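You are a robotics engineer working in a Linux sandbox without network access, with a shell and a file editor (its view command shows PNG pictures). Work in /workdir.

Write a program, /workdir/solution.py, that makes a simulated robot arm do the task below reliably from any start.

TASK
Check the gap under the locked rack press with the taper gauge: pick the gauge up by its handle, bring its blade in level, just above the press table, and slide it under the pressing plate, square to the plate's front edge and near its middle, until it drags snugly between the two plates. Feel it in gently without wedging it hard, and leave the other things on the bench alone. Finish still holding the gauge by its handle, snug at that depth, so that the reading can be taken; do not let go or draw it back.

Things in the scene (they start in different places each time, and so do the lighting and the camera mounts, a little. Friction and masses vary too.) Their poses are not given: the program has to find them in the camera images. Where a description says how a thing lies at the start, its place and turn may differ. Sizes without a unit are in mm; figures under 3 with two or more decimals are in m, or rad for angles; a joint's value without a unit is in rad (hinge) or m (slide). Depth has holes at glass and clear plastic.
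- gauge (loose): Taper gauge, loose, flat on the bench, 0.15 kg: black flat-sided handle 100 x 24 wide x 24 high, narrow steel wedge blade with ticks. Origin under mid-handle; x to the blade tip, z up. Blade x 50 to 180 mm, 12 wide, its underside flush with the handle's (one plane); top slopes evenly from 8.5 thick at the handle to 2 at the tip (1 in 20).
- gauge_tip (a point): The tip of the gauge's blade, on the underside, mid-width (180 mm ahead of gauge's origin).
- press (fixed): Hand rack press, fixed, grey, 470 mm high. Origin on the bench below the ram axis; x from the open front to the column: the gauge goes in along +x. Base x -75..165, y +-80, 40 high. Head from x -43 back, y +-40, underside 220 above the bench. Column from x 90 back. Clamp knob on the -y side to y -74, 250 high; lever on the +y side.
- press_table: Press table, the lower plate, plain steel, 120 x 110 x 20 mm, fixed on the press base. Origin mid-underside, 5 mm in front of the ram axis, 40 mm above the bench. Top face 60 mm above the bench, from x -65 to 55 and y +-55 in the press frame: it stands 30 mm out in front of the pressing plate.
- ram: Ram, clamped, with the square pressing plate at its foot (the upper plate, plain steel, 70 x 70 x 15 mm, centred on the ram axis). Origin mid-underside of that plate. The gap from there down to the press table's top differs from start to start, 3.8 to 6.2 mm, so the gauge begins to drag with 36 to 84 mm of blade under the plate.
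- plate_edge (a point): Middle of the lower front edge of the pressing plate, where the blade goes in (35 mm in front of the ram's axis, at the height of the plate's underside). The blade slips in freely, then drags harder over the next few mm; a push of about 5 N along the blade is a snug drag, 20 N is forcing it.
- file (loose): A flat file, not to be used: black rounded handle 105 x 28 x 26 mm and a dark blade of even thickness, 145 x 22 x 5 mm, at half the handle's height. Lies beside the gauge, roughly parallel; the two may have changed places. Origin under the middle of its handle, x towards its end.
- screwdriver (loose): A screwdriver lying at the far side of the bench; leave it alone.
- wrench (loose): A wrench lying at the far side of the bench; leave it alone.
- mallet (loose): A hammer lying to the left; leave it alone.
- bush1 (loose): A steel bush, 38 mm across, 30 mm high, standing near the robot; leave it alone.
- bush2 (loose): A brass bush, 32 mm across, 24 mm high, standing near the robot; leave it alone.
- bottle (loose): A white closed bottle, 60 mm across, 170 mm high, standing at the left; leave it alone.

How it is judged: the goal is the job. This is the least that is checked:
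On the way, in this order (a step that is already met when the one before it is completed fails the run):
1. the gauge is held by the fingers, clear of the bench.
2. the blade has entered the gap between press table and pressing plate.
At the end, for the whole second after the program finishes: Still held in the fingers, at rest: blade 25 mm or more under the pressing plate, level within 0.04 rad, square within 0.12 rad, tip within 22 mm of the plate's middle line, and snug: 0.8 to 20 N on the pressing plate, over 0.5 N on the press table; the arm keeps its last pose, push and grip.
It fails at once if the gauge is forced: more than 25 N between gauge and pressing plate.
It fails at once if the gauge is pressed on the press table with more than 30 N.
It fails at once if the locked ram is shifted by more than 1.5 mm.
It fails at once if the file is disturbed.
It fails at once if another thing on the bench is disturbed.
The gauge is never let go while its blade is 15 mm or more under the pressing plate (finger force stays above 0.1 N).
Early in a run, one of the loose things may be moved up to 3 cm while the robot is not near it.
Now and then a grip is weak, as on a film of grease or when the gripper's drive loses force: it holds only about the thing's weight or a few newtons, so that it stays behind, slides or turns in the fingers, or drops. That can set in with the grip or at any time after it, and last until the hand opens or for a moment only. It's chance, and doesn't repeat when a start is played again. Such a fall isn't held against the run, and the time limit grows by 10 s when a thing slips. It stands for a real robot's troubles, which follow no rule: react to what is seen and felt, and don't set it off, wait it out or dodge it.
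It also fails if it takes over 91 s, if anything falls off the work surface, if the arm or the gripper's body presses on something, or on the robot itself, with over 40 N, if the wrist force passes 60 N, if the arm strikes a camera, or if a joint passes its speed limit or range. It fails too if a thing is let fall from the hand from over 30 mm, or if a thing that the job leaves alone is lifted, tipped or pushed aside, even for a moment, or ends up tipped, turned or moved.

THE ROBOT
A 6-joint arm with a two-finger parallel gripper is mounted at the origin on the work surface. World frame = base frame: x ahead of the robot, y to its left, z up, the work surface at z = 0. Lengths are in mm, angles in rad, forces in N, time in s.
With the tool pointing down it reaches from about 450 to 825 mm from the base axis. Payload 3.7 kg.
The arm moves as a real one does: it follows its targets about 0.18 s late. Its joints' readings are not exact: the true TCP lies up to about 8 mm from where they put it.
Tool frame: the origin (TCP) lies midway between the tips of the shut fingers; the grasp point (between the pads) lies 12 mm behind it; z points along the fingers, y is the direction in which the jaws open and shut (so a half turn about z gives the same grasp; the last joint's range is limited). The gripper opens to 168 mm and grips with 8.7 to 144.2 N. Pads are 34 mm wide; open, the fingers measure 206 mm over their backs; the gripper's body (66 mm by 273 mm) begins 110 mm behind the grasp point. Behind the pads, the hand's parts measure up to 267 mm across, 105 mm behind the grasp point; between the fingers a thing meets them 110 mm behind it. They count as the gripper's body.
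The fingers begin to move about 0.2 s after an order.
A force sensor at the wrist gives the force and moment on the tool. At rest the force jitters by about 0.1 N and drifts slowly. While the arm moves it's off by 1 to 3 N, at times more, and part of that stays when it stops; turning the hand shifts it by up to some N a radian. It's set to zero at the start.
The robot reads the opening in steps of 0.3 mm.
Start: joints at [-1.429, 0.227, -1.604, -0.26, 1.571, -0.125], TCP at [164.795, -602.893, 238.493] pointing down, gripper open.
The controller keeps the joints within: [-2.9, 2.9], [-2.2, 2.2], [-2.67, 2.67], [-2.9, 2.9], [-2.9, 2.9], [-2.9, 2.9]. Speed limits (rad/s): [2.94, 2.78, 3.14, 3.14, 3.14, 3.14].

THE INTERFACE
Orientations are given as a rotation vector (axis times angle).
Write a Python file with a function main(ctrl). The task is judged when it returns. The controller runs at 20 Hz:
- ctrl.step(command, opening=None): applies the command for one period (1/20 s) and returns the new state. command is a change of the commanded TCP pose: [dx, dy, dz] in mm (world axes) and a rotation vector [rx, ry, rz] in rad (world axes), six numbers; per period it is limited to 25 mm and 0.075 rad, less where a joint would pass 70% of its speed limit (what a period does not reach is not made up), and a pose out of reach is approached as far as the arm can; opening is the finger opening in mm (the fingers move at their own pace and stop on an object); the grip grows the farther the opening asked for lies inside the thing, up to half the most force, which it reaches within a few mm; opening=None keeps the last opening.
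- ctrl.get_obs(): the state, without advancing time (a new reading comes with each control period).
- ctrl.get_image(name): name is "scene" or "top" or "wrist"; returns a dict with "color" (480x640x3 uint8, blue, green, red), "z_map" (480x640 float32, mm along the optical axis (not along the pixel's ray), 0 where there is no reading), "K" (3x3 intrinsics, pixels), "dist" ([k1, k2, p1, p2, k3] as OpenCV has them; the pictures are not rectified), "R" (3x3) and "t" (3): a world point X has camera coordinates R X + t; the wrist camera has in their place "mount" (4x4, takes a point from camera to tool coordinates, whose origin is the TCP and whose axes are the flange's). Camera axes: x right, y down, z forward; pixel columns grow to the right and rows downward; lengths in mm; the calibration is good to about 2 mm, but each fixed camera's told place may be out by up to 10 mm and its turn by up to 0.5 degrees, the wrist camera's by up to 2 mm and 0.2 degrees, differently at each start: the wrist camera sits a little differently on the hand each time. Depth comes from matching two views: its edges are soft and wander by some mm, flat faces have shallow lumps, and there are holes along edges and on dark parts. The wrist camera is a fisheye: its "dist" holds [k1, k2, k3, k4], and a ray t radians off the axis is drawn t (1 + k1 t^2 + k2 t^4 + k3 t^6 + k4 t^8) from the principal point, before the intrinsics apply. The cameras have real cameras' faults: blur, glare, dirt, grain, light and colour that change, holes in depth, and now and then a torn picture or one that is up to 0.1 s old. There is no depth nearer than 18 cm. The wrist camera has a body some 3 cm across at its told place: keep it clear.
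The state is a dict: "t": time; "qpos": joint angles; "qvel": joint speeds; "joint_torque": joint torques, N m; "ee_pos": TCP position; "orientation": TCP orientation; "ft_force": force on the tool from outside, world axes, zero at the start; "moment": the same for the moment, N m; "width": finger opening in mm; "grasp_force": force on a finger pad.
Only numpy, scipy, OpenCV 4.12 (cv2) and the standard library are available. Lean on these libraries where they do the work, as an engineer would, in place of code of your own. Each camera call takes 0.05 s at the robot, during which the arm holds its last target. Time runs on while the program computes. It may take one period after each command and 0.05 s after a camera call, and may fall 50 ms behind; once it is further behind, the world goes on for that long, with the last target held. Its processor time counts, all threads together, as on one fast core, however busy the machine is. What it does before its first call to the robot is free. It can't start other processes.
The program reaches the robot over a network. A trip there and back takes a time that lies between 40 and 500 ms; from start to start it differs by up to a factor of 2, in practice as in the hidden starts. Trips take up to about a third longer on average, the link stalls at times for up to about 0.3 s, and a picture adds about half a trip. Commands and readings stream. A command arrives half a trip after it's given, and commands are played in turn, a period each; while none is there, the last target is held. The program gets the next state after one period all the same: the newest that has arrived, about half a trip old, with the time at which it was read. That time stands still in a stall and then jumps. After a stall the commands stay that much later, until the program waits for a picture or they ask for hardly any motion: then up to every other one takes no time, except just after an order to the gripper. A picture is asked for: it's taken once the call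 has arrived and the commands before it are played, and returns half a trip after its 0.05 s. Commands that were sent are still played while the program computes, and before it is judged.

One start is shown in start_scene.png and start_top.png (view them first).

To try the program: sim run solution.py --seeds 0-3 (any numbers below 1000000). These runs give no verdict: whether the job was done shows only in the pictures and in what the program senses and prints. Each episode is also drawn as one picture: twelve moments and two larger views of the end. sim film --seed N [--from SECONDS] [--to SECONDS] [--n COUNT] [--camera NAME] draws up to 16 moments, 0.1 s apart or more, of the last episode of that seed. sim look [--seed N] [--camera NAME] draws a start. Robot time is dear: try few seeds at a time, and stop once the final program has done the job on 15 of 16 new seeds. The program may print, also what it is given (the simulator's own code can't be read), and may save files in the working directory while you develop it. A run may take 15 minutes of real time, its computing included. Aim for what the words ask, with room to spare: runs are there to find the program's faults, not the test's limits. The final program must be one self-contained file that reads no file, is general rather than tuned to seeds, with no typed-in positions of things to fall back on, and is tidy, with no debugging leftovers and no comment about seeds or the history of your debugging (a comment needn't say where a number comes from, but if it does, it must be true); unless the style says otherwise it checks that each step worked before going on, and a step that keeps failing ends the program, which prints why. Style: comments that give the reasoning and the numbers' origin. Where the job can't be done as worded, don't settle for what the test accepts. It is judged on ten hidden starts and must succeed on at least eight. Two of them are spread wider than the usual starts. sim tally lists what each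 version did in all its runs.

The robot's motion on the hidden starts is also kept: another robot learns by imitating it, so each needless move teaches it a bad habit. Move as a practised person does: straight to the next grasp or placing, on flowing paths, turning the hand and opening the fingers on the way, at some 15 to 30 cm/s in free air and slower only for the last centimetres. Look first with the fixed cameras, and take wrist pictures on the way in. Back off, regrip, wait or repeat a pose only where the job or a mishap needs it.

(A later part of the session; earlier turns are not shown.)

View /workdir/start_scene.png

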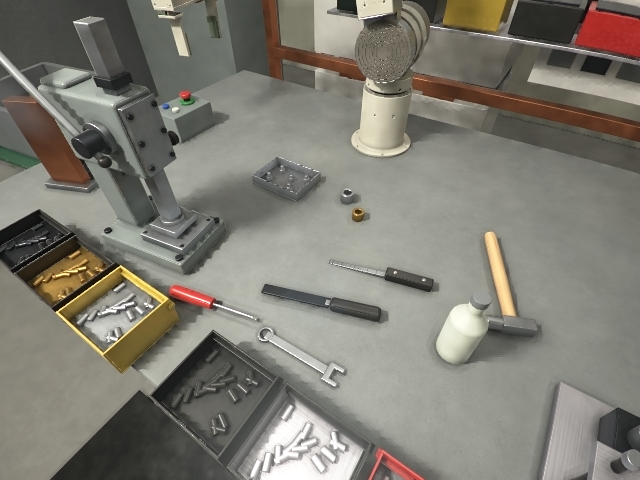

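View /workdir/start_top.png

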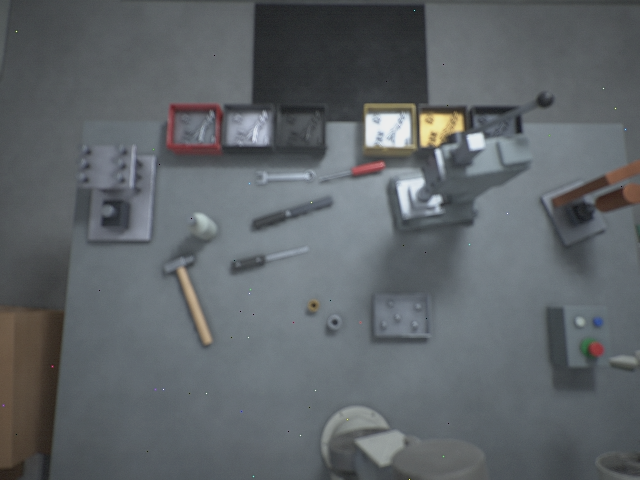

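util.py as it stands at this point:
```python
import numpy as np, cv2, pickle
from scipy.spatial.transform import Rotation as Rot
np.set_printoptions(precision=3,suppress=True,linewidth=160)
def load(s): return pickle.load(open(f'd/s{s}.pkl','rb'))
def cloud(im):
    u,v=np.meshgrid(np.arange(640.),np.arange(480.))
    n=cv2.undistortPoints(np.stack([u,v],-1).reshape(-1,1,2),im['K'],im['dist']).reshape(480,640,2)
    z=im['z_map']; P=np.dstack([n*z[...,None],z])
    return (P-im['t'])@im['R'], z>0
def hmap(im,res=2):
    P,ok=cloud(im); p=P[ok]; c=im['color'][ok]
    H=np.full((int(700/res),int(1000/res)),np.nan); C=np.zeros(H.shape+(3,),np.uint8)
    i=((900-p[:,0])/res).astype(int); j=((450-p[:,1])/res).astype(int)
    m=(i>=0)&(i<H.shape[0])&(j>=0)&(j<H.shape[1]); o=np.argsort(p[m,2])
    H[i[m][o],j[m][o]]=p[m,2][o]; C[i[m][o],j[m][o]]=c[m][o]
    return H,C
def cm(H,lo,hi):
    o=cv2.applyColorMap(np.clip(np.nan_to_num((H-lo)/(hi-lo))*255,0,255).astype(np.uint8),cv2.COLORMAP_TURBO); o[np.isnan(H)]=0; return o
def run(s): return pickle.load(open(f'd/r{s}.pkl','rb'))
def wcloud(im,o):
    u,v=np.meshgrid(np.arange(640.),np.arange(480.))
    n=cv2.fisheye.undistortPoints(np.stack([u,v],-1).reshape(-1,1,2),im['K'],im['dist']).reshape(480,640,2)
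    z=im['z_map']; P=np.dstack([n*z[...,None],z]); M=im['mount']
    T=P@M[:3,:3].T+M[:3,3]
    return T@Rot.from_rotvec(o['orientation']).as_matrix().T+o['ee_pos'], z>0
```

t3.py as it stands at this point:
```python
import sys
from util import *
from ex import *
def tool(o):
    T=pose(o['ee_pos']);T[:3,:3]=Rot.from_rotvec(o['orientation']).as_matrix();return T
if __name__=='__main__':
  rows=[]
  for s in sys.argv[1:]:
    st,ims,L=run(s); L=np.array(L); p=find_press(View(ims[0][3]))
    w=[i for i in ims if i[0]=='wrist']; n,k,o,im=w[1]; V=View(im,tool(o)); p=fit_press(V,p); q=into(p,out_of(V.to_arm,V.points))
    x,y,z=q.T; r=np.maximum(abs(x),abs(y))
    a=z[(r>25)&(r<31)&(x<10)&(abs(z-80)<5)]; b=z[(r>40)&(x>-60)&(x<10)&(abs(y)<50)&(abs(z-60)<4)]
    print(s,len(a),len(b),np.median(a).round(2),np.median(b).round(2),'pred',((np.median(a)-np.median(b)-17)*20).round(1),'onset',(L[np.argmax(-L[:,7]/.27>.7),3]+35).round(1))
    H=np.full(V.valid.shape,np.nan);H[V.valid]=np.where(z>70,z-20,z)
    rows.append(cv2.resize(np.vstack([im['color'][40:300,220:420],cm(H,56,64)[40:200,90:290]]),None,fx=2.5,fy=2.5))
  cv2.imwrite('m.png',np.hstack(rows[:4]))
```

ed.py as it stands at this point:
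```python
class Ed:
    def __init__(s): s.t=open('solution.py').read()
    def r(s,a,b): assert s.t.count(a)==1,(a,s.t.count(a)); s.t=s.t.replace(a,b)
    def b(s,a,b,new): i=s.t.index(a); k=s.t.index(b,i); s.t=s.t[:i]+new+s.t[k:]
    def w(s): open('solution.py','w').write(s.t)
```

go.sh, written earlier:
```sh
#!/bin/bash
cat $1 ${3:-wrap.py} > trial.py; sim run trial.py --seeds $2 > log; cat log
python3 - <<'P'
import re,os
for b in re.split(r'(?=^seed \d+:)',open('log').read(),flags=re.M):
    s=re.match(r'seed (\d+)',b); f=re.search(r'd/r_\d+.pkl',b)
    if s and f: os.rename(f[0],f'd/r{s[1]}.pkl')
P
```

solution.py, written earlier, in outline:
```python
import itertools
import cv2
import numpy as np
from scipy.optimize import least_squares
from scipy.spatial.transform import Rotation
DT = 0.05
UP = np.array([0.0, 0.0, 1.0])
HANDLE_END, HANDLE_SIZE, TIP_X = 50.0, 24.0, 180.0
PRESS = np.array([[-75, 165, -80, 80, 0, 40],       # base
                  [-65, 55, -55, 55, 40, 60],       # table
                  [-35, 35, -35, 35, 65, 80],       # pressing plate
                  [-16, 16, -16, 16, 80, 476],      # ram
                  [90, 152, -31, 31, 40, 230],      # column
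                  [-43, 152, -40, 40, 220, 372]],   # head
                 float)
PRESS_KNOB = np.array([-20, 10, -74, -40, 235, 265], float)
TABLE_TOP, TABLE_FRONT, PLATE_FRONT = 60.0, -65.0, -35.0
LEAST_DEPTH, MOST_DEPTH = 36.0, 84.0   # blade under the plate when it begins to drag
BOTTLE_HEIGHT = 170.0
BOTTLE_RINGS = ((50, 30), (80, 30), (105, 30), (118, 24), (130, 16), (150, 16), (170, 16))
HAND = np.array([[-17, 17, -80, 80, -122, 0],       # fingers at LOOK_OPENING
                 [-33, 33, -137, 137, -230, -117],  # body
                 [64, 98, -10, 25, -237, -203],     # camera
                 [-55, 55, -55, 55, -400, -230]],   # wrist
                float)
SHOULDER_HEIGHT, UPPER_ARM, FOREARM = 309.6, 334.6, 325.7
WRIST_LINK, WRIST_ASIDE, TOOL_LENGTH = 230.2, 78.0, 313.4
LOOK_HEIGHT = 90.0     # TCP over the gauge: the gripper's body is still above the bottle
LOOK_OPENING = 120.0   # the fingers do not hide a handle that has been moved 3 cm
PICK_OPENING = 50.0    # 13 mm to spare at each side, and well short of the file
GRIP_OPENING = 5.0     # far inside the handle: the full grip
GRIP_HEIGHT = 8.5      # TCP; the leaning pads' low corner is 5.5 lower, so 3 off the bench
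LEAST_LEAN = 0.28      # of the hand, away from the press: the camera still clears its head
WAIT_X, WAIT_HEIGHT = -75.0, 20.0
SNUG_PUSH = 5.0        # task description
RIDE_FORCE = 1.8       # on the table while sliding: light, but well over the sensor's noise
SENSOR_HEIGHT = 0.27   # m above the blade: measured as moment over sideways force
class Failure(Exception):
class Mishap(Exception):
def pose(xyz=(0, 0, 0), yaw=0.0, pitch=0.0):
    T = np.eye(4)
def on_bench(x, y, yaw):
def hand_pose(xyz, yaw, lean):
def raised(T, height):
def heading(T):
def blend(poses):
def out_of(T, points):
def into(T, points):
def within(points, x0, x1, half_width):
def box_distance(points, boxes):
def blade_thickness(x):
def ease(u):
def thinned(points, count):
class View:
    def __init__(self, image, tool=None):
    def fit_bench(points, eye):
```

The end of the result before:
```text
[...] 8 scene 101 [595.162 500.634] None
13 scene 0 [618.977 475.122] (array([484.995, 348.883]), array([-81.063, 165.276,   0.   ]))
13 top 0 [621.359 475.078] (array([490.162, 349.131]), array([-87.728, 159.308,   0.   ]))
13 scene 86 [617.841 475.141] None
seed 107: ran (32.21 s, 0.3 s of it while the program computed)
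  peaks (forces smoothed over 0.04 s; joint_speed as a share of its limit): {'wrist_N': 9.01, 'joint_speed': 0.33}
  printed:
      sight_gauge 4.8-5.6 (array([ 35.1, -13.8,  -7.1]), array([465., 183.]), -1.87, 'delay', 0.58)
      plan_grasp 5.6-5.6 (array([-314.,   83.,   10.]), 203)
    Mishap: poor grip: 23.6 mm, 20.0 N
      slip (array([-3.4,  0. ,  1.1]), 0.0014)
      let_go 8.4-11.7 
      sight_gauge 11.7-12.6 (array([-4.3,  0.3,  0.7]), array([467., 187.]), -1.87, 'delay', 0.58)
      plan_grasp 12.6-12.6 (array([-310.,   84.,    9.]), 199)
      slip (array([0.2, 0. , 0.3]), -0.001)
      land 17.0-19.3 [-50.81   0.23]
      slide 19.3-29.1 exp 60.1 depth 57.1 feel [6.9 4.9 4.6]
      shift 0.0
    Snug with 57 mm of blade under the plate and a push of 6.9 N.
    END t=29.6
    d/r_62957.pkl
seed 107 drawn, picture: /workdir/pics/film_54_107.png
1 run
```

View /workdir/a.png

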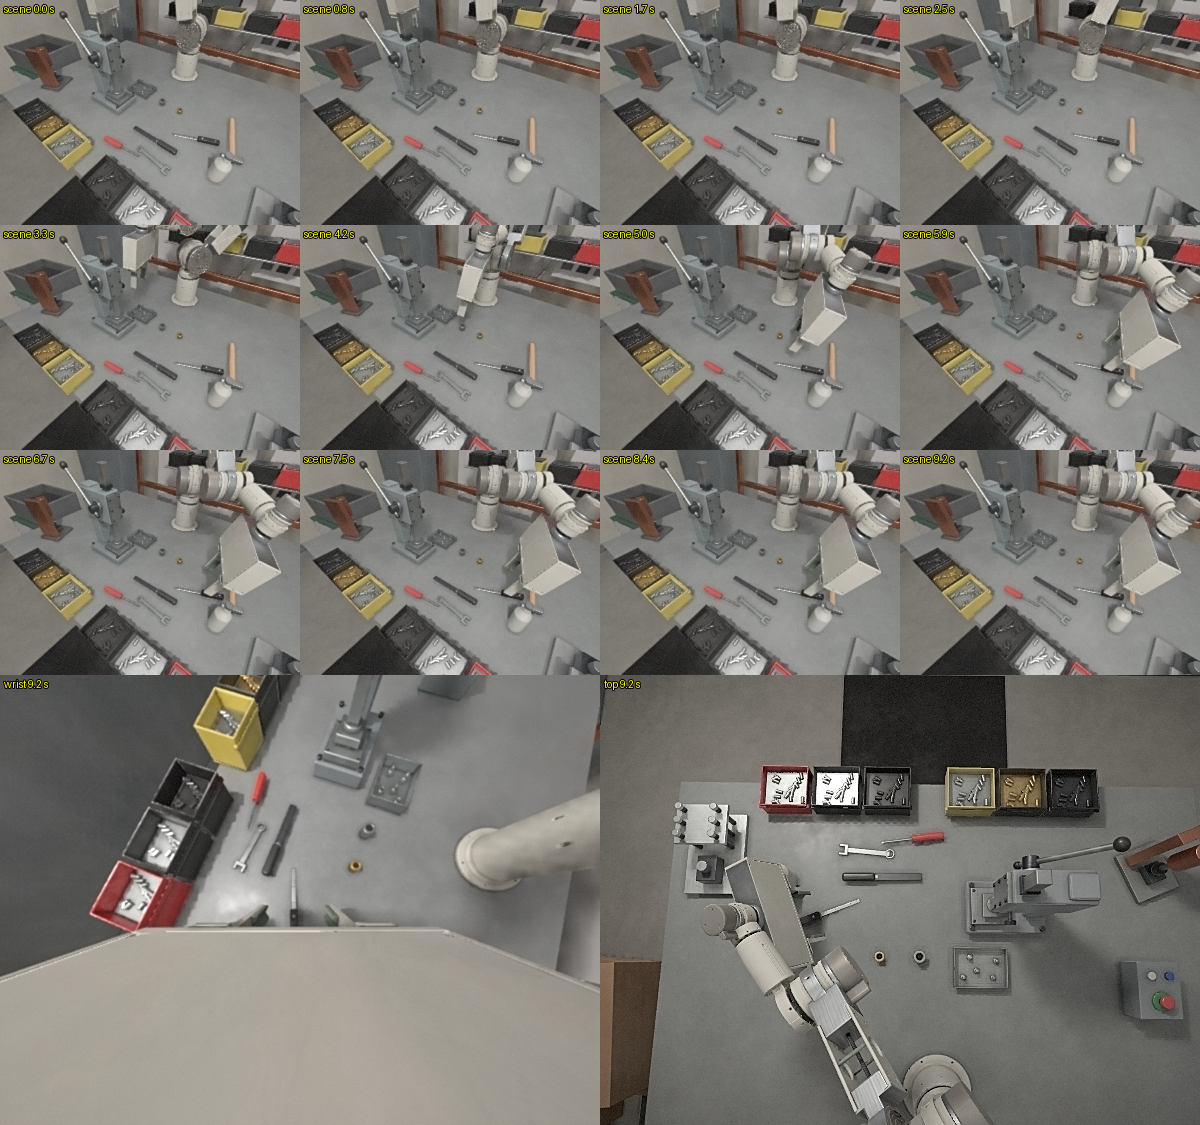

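```bash
cd /workdir; python3 - <<'E'
from util import *
from solution import *
from t3 import tool
rows=[]
for s in (105,8,13,0):
    ims=run(s)[1]; n,k,o,im=[i for i in ims if i[0]=='scene'][1]; V=View(im); H=tool(o)
    w=[i for i in ims if i[0]=='wrist'][0]; W=View(w[3],tool(w[2])); g=find_gauge(W); ref=(g-find_gauge(View(ims[0][3])))[:2,3]
    P=V.points+[0,0,g[2,3]]; q=into(H,P); p=P[within(q,-65,65,170)&(q[:,2]<-130)&(q[:,2]>-190)&(P[:,2]>185)]
    r=least_squares(lambda c:box_distance(into(H,thinned(p,800)+[*c,0]),HAND[1:2]),[0,0],loss='soft_l1',f_scale=2)
    print(s,len(p),'via gauge',ref,'via body',r.x,np.mean(abs(r.fun)<3))
    q=into(H,P+[*r.x,0]); q=q[within(q,-100,100,200)&(q[:,2]<10)&(q[:,2]>-300)]; I=np.full((320,620),255,np.uint8)
    I[(q[:,2]+305).astype(int),(q[:,1]+200).astype(int)]=0; I[(q[:,2]+305).astype(int),(q[:,0]+510).astype(int)]=0
    I=cv2.cvtColor(I,8); cv2.rectangle(I,(63,75),(337,188),(0,0,255)); cv2.rectangle(I,(477,75),(543,188),(0,0,255)); rows.append(I)
cv2.imwrite('m.png',np.vstack([np.hstack(rows[:2]),np.hstack(rows[2:])]))
E
```

View /workdir/m.png

```text
105 5209 via gauge [ 5.036 20.443] via body [ 2.89  -0.177] 0.997698504027618
8 1628 via gauge [ 5.962 -2.465] via body [-4.897 -4.739] 0.9975429975429976
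13 3173 via gauge [ -2.829 -35.226] via body [ 7.852 -4.767] 0.996219281663516
0 1236 via gauge [ -0.933 -16.384] via body [0.693 3.157] 0.9967637540453075
```

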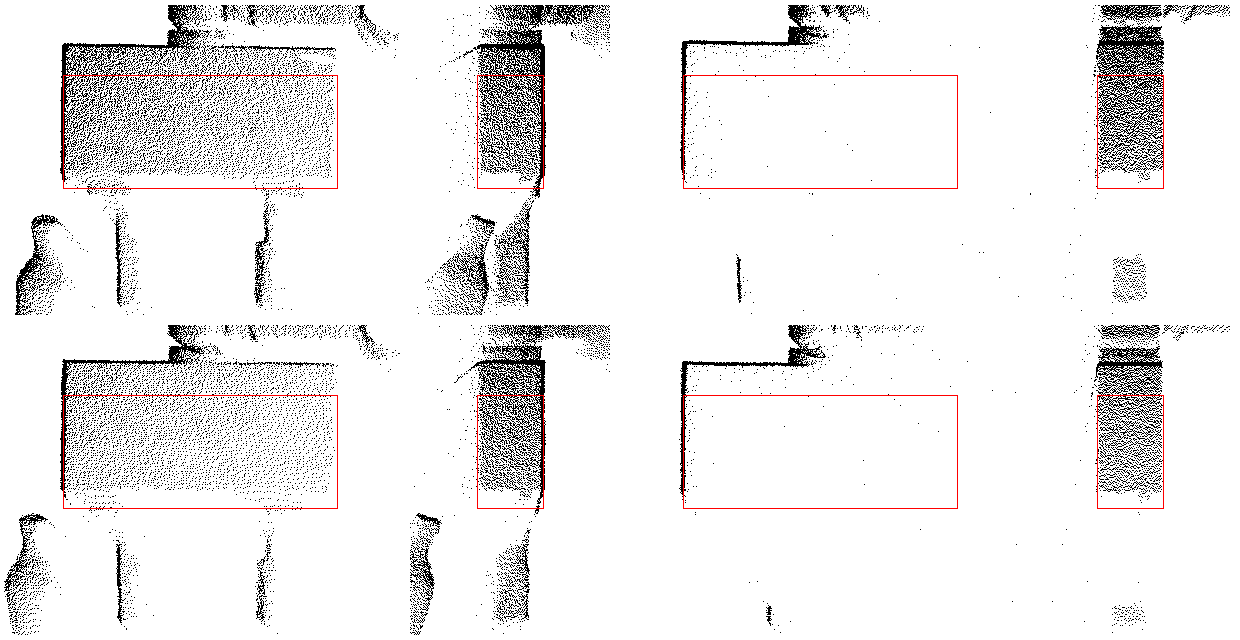

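```bash
cd /workdir; python3 - <<'E'
from ed import Ed
e=Ed()
e.r("[-33, 33, -137, 137, -230, -117]","[-33, 33, -137, 137, -260, -117]"); e.r("[-55, 55, -55, 55, -400, -230]","[-55, 55, -55, 55, -400, -260]")
e.r("""and the camera at its told mount.  The
# wrist's box is a generous guess from the pictures.""","""and the camera at its told mount.  The body's
# top was measured in depth; the wrist's box is a guess from the pictures.""")
e.r("(35, 0.12), (35, 0.0), (35, -0.15)):","(35, 0.1), (35, -0.1), (35, -0.3)):")
e.r("def expected_depth(",'''def camera_offset(view, hand):
    """Shift (x, y) that brings the gripper's body in a fixed camera's view onto its place."""
    q = into(hand, view.points)
    body = view.points[within(q, -65, 65, 170) & (abs(q[:, 2] + 160) < 30)
                       & (view.points[:, 2] > BOTTLE_HEIGHT + 15)]
    if len(body) < 200:
        return np.zeros(2)
    body = thinned(body, 800)
    return least_squares(lambda c: box_distance(into(hand, body + [*c, 0]), HAND[1:2]), [0, 0],
                         loss="soft_l1", f_scale=2).x


def expected_depth(''')
e.b("        bottle, gauge = find_bottle(view), find_gauge(view)","    def too_upright",'''        bottle = find_bottle(view)
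        if bottle is None:
            return choose_grasp(self.gauge, self.bottle, margin=25)
        # With the hand in the same picture, the camera's and the arm's errors cancel.
        self.bottle = bottle + camera_offset(view, self.arm.tool)
        return choose_grasp(self.gauge, self.bottle, margin=10)

''')
e.b("    def look_pose(self)","    def reach(self)",'''    def look_pose(self):
        """Straight above the grasp; higher if the open fingers would meet the bottle."""
        low = raised(self.gauge @ choose_grasp(self.gauge), LOOK_HEIGHT - GRIP_HEIGHT)
        clear = clearance(low, bottle_points(self.bottle)) > 8
        return low if clear else raised(low, BOTTLE_HEIGHT + 15 - LOOK_HEIGHT)

''')
e.w()
E
./go.sh solution.py 105; sim film --seed 105 --from 6 --to 21 --n 16 --camera scene; cp pics/$(ls -t pics | head -1) a.png
```

View /workdir/a.png

```text
seed 105: ran (37.66 s, 0.54 s of it while the program computed)
  peaks (forces smoothed over 0.04 s; joint_speed as a share of its limit): {'wrist_N': 20.95, 'joint_speed': 0.37}
  printed:
      sight_gauge 5.3-6.1 (array([-10.4,   8.6,  -6.4]), array([487., 404.]), -1.19, 'delay', 0.5)
      plan_grasp 6.1-6.6 (array([ -9., 147.,   9.]), -11)
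    The bottle is in the way: moving the gauge to a free place to grip it afresh.
      slip (array([-4.4,  0. ,  2. ]), 0.0017)
      let_go 11.4-16.0 
      sight_gauge 16.0-16.9 (array([-0.9, -1.1,  0.9]), array([531., 124.]), -1.53, 'delay', 0.5)
      plan_grasp 16.9-16.9 (array([-340.,  102.,    5.]), 232)
    Mishap: poor grip: 23.9 mm, 23.9 N
      slip (array([ -1.3,   0. , -19.3]), -0.004)
      let_go 19.4-21.6 
      sight_gauge 21.6-22.4 (array([-2.2,  0.4, -5.2]), array([530., 126.]), -1.53, 'delay', 0.5)
      plan_grasp 22.4-22.4 (array([-338.,  103.,    5.]), 230)
      slip (array([0. , 0. , 0.1]), -0.0011)
      land 26.5-30.0 [-43.55  -0.51]
      slide 30.0-34.6 exp 55.2 depth 36.4 feel [16.9 13.5  9.4]
      shift -0.5
    Snug with 36 mm of blade under the plate and a push of 14.4 N.
    END t=35.1
    d/r_67286.pkl
seed 105 drawn, picture: /workdir/pics/film_55_105.png
1 run
picture: /workdir/pics/part_3_105.png
```

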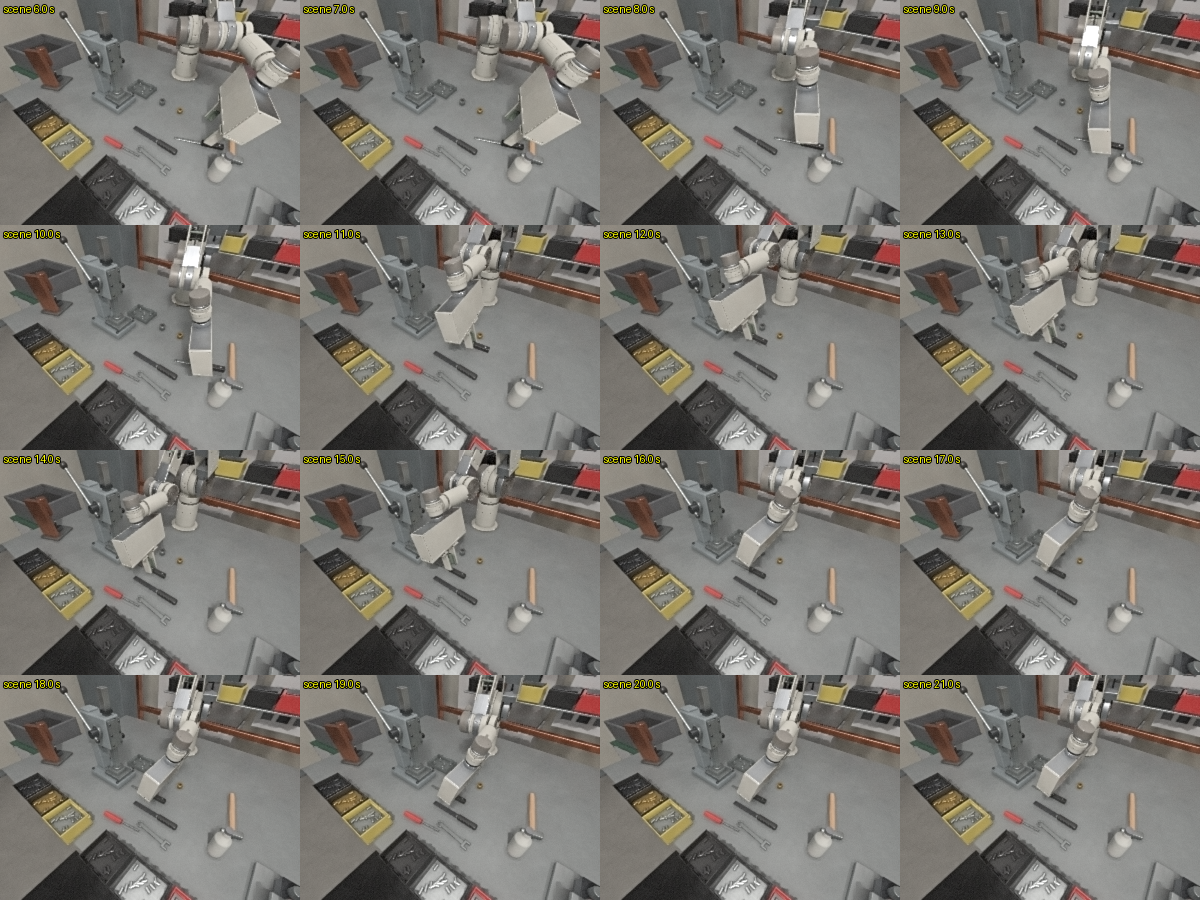

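```bash
cd /workdir; python3 - <<'E'
from util import *
from solution import *
from t3 import tool
np.set_printoptions(threshold=99999)
rows=[]
for s in (105,20,21,22,23,24,25,107,4,7):
  st,ims,L=run(s); w=[i for i in ims if i[0]=='wrist']; p=find_press(View(ims[1][3])); out=[]
  for n,k,o,im in w:
    V=View(im,tool(o)); p2=fit_press(V,p)
    if p2 is None: out.append(None); continue
    out.append(round(float(expected_depth(V,p2)),1))
    if s==105 and k>=w[-3][1]:
        z=into(p2,out_of(V.to_arm,V.points))[:,2]; H=np.full(V.valid.shape,np.nan);H[V.valid]=(z+10)%20-10
        rows.append(cv2.resize(np.vstack([im['color'][:330,190:450],cm(H,-3,3)[:,60:320]]),None,fx=2,fy=2,interpolation=0))
  L=np.array(L); print(s,out,'onset',(L[np.argmax((-L[:,7]/.27>1)&(L[:,3]>-15)),3]+35).round(1))
cv2.imwrite('m.png',np.hstack(rows))
L=np.array(run(105)[2]); L[:,7]/=-.27; print(L[-60::3].round(2))
E
```

View /workdir/m.png

```text
105 [36.0, None, 55.4, 54.4, 57.5, 55.2, 55.0] onset 31.1
20 [36.0, 57.7, 55.8] onset 49.6
21 [68.1, 67.5, 66.7] onset 64.0
22 [61.4, 60.1, 59.2] onset 53.8
23 [36.0, 67.5, 66.4] onset 63.5
24 [36.0, 64.9, 64.0] onset 59.8
25 [36.0, 36.5, 37.4] onset 31.2
107 [62.9, 63.9, 61.8, 60.1, 62.5] onset 55.7
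4 [70.4, 66.6, 66.8] onset 61.2
7 [36.0, 53.1, 51.5] onset 45.6
[[ 31.78 -33.2   -2.   -35.44  -0.95   2.19   3.44  -0.53]
 [ 31.92 -32.3   -1.98 -34.54  -0.9    2.51   3.89  -0.54]
 [ 32.08 -30.89  -1.96 -33.6   -0.86   2.47   3.62  -0.51]
 [ 32.19 -28.83  -1.93 -32.95  -0.83   3.12   3.65  -0.59]
 [ 32.38 -26.21  -1.9  -31.74  -0.79   2.77   4.01  -0.51]
 [ 32.52 -23.21  -1.87 -30.42  -0.76   2.65   3.82  -0.47]
 [ 32.68 -20.21  -1.83 -28.27  -0.71   2.58   3.9   -0.44]
 [ 32.83 -17.21  -1.8  -25.65  -0.66   2.73   4.03  -0.4 ]
 [ 32.98 -14.21  -1.76 -22.7   -0.61   3.22   4.88  -0.51]
 [ 33.12 -11.21  -1.72 -19.89  -0.56   3.19   5.45  -0.44]
 [ 33.28  -8.21  -1.67 -16.93  -0.51   3.83   5.79  -0.47]
 [ 33.42  -5.21  -1.62 -13.95  -0.47   4.34   6.73  -0.46]
 [ 33.58  -2.21  -1.56 -10.8   -0.41   4.29   6.87  -0.36]
 [ 33.71   0.59  -1.5   -8.32  -0.34   4.89   7.35  -0.31]
 [ 33.86   2.72  -1.45  -5.36  -0.24   4.77   7.42  -0.2 ]
 [ 34.03   3.68  -1.39  -2.41  -0.27  10.66   9.72   4.12]
 [ 34.17   3.68  -1.32  -0.89  -0.45  13.82  11.98   6.53]
 [ 34.33   3.68  -1.24   0.58  -0.6   16.57  13.76   8.8 ]
 [ 34.48   3.68  -1.17   1.32  -0.6   17.03  13.83   9.35]
 [ 34.62   3.68  -1.09   1.41  -0.55  16.88  13.14   9.46]]
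```

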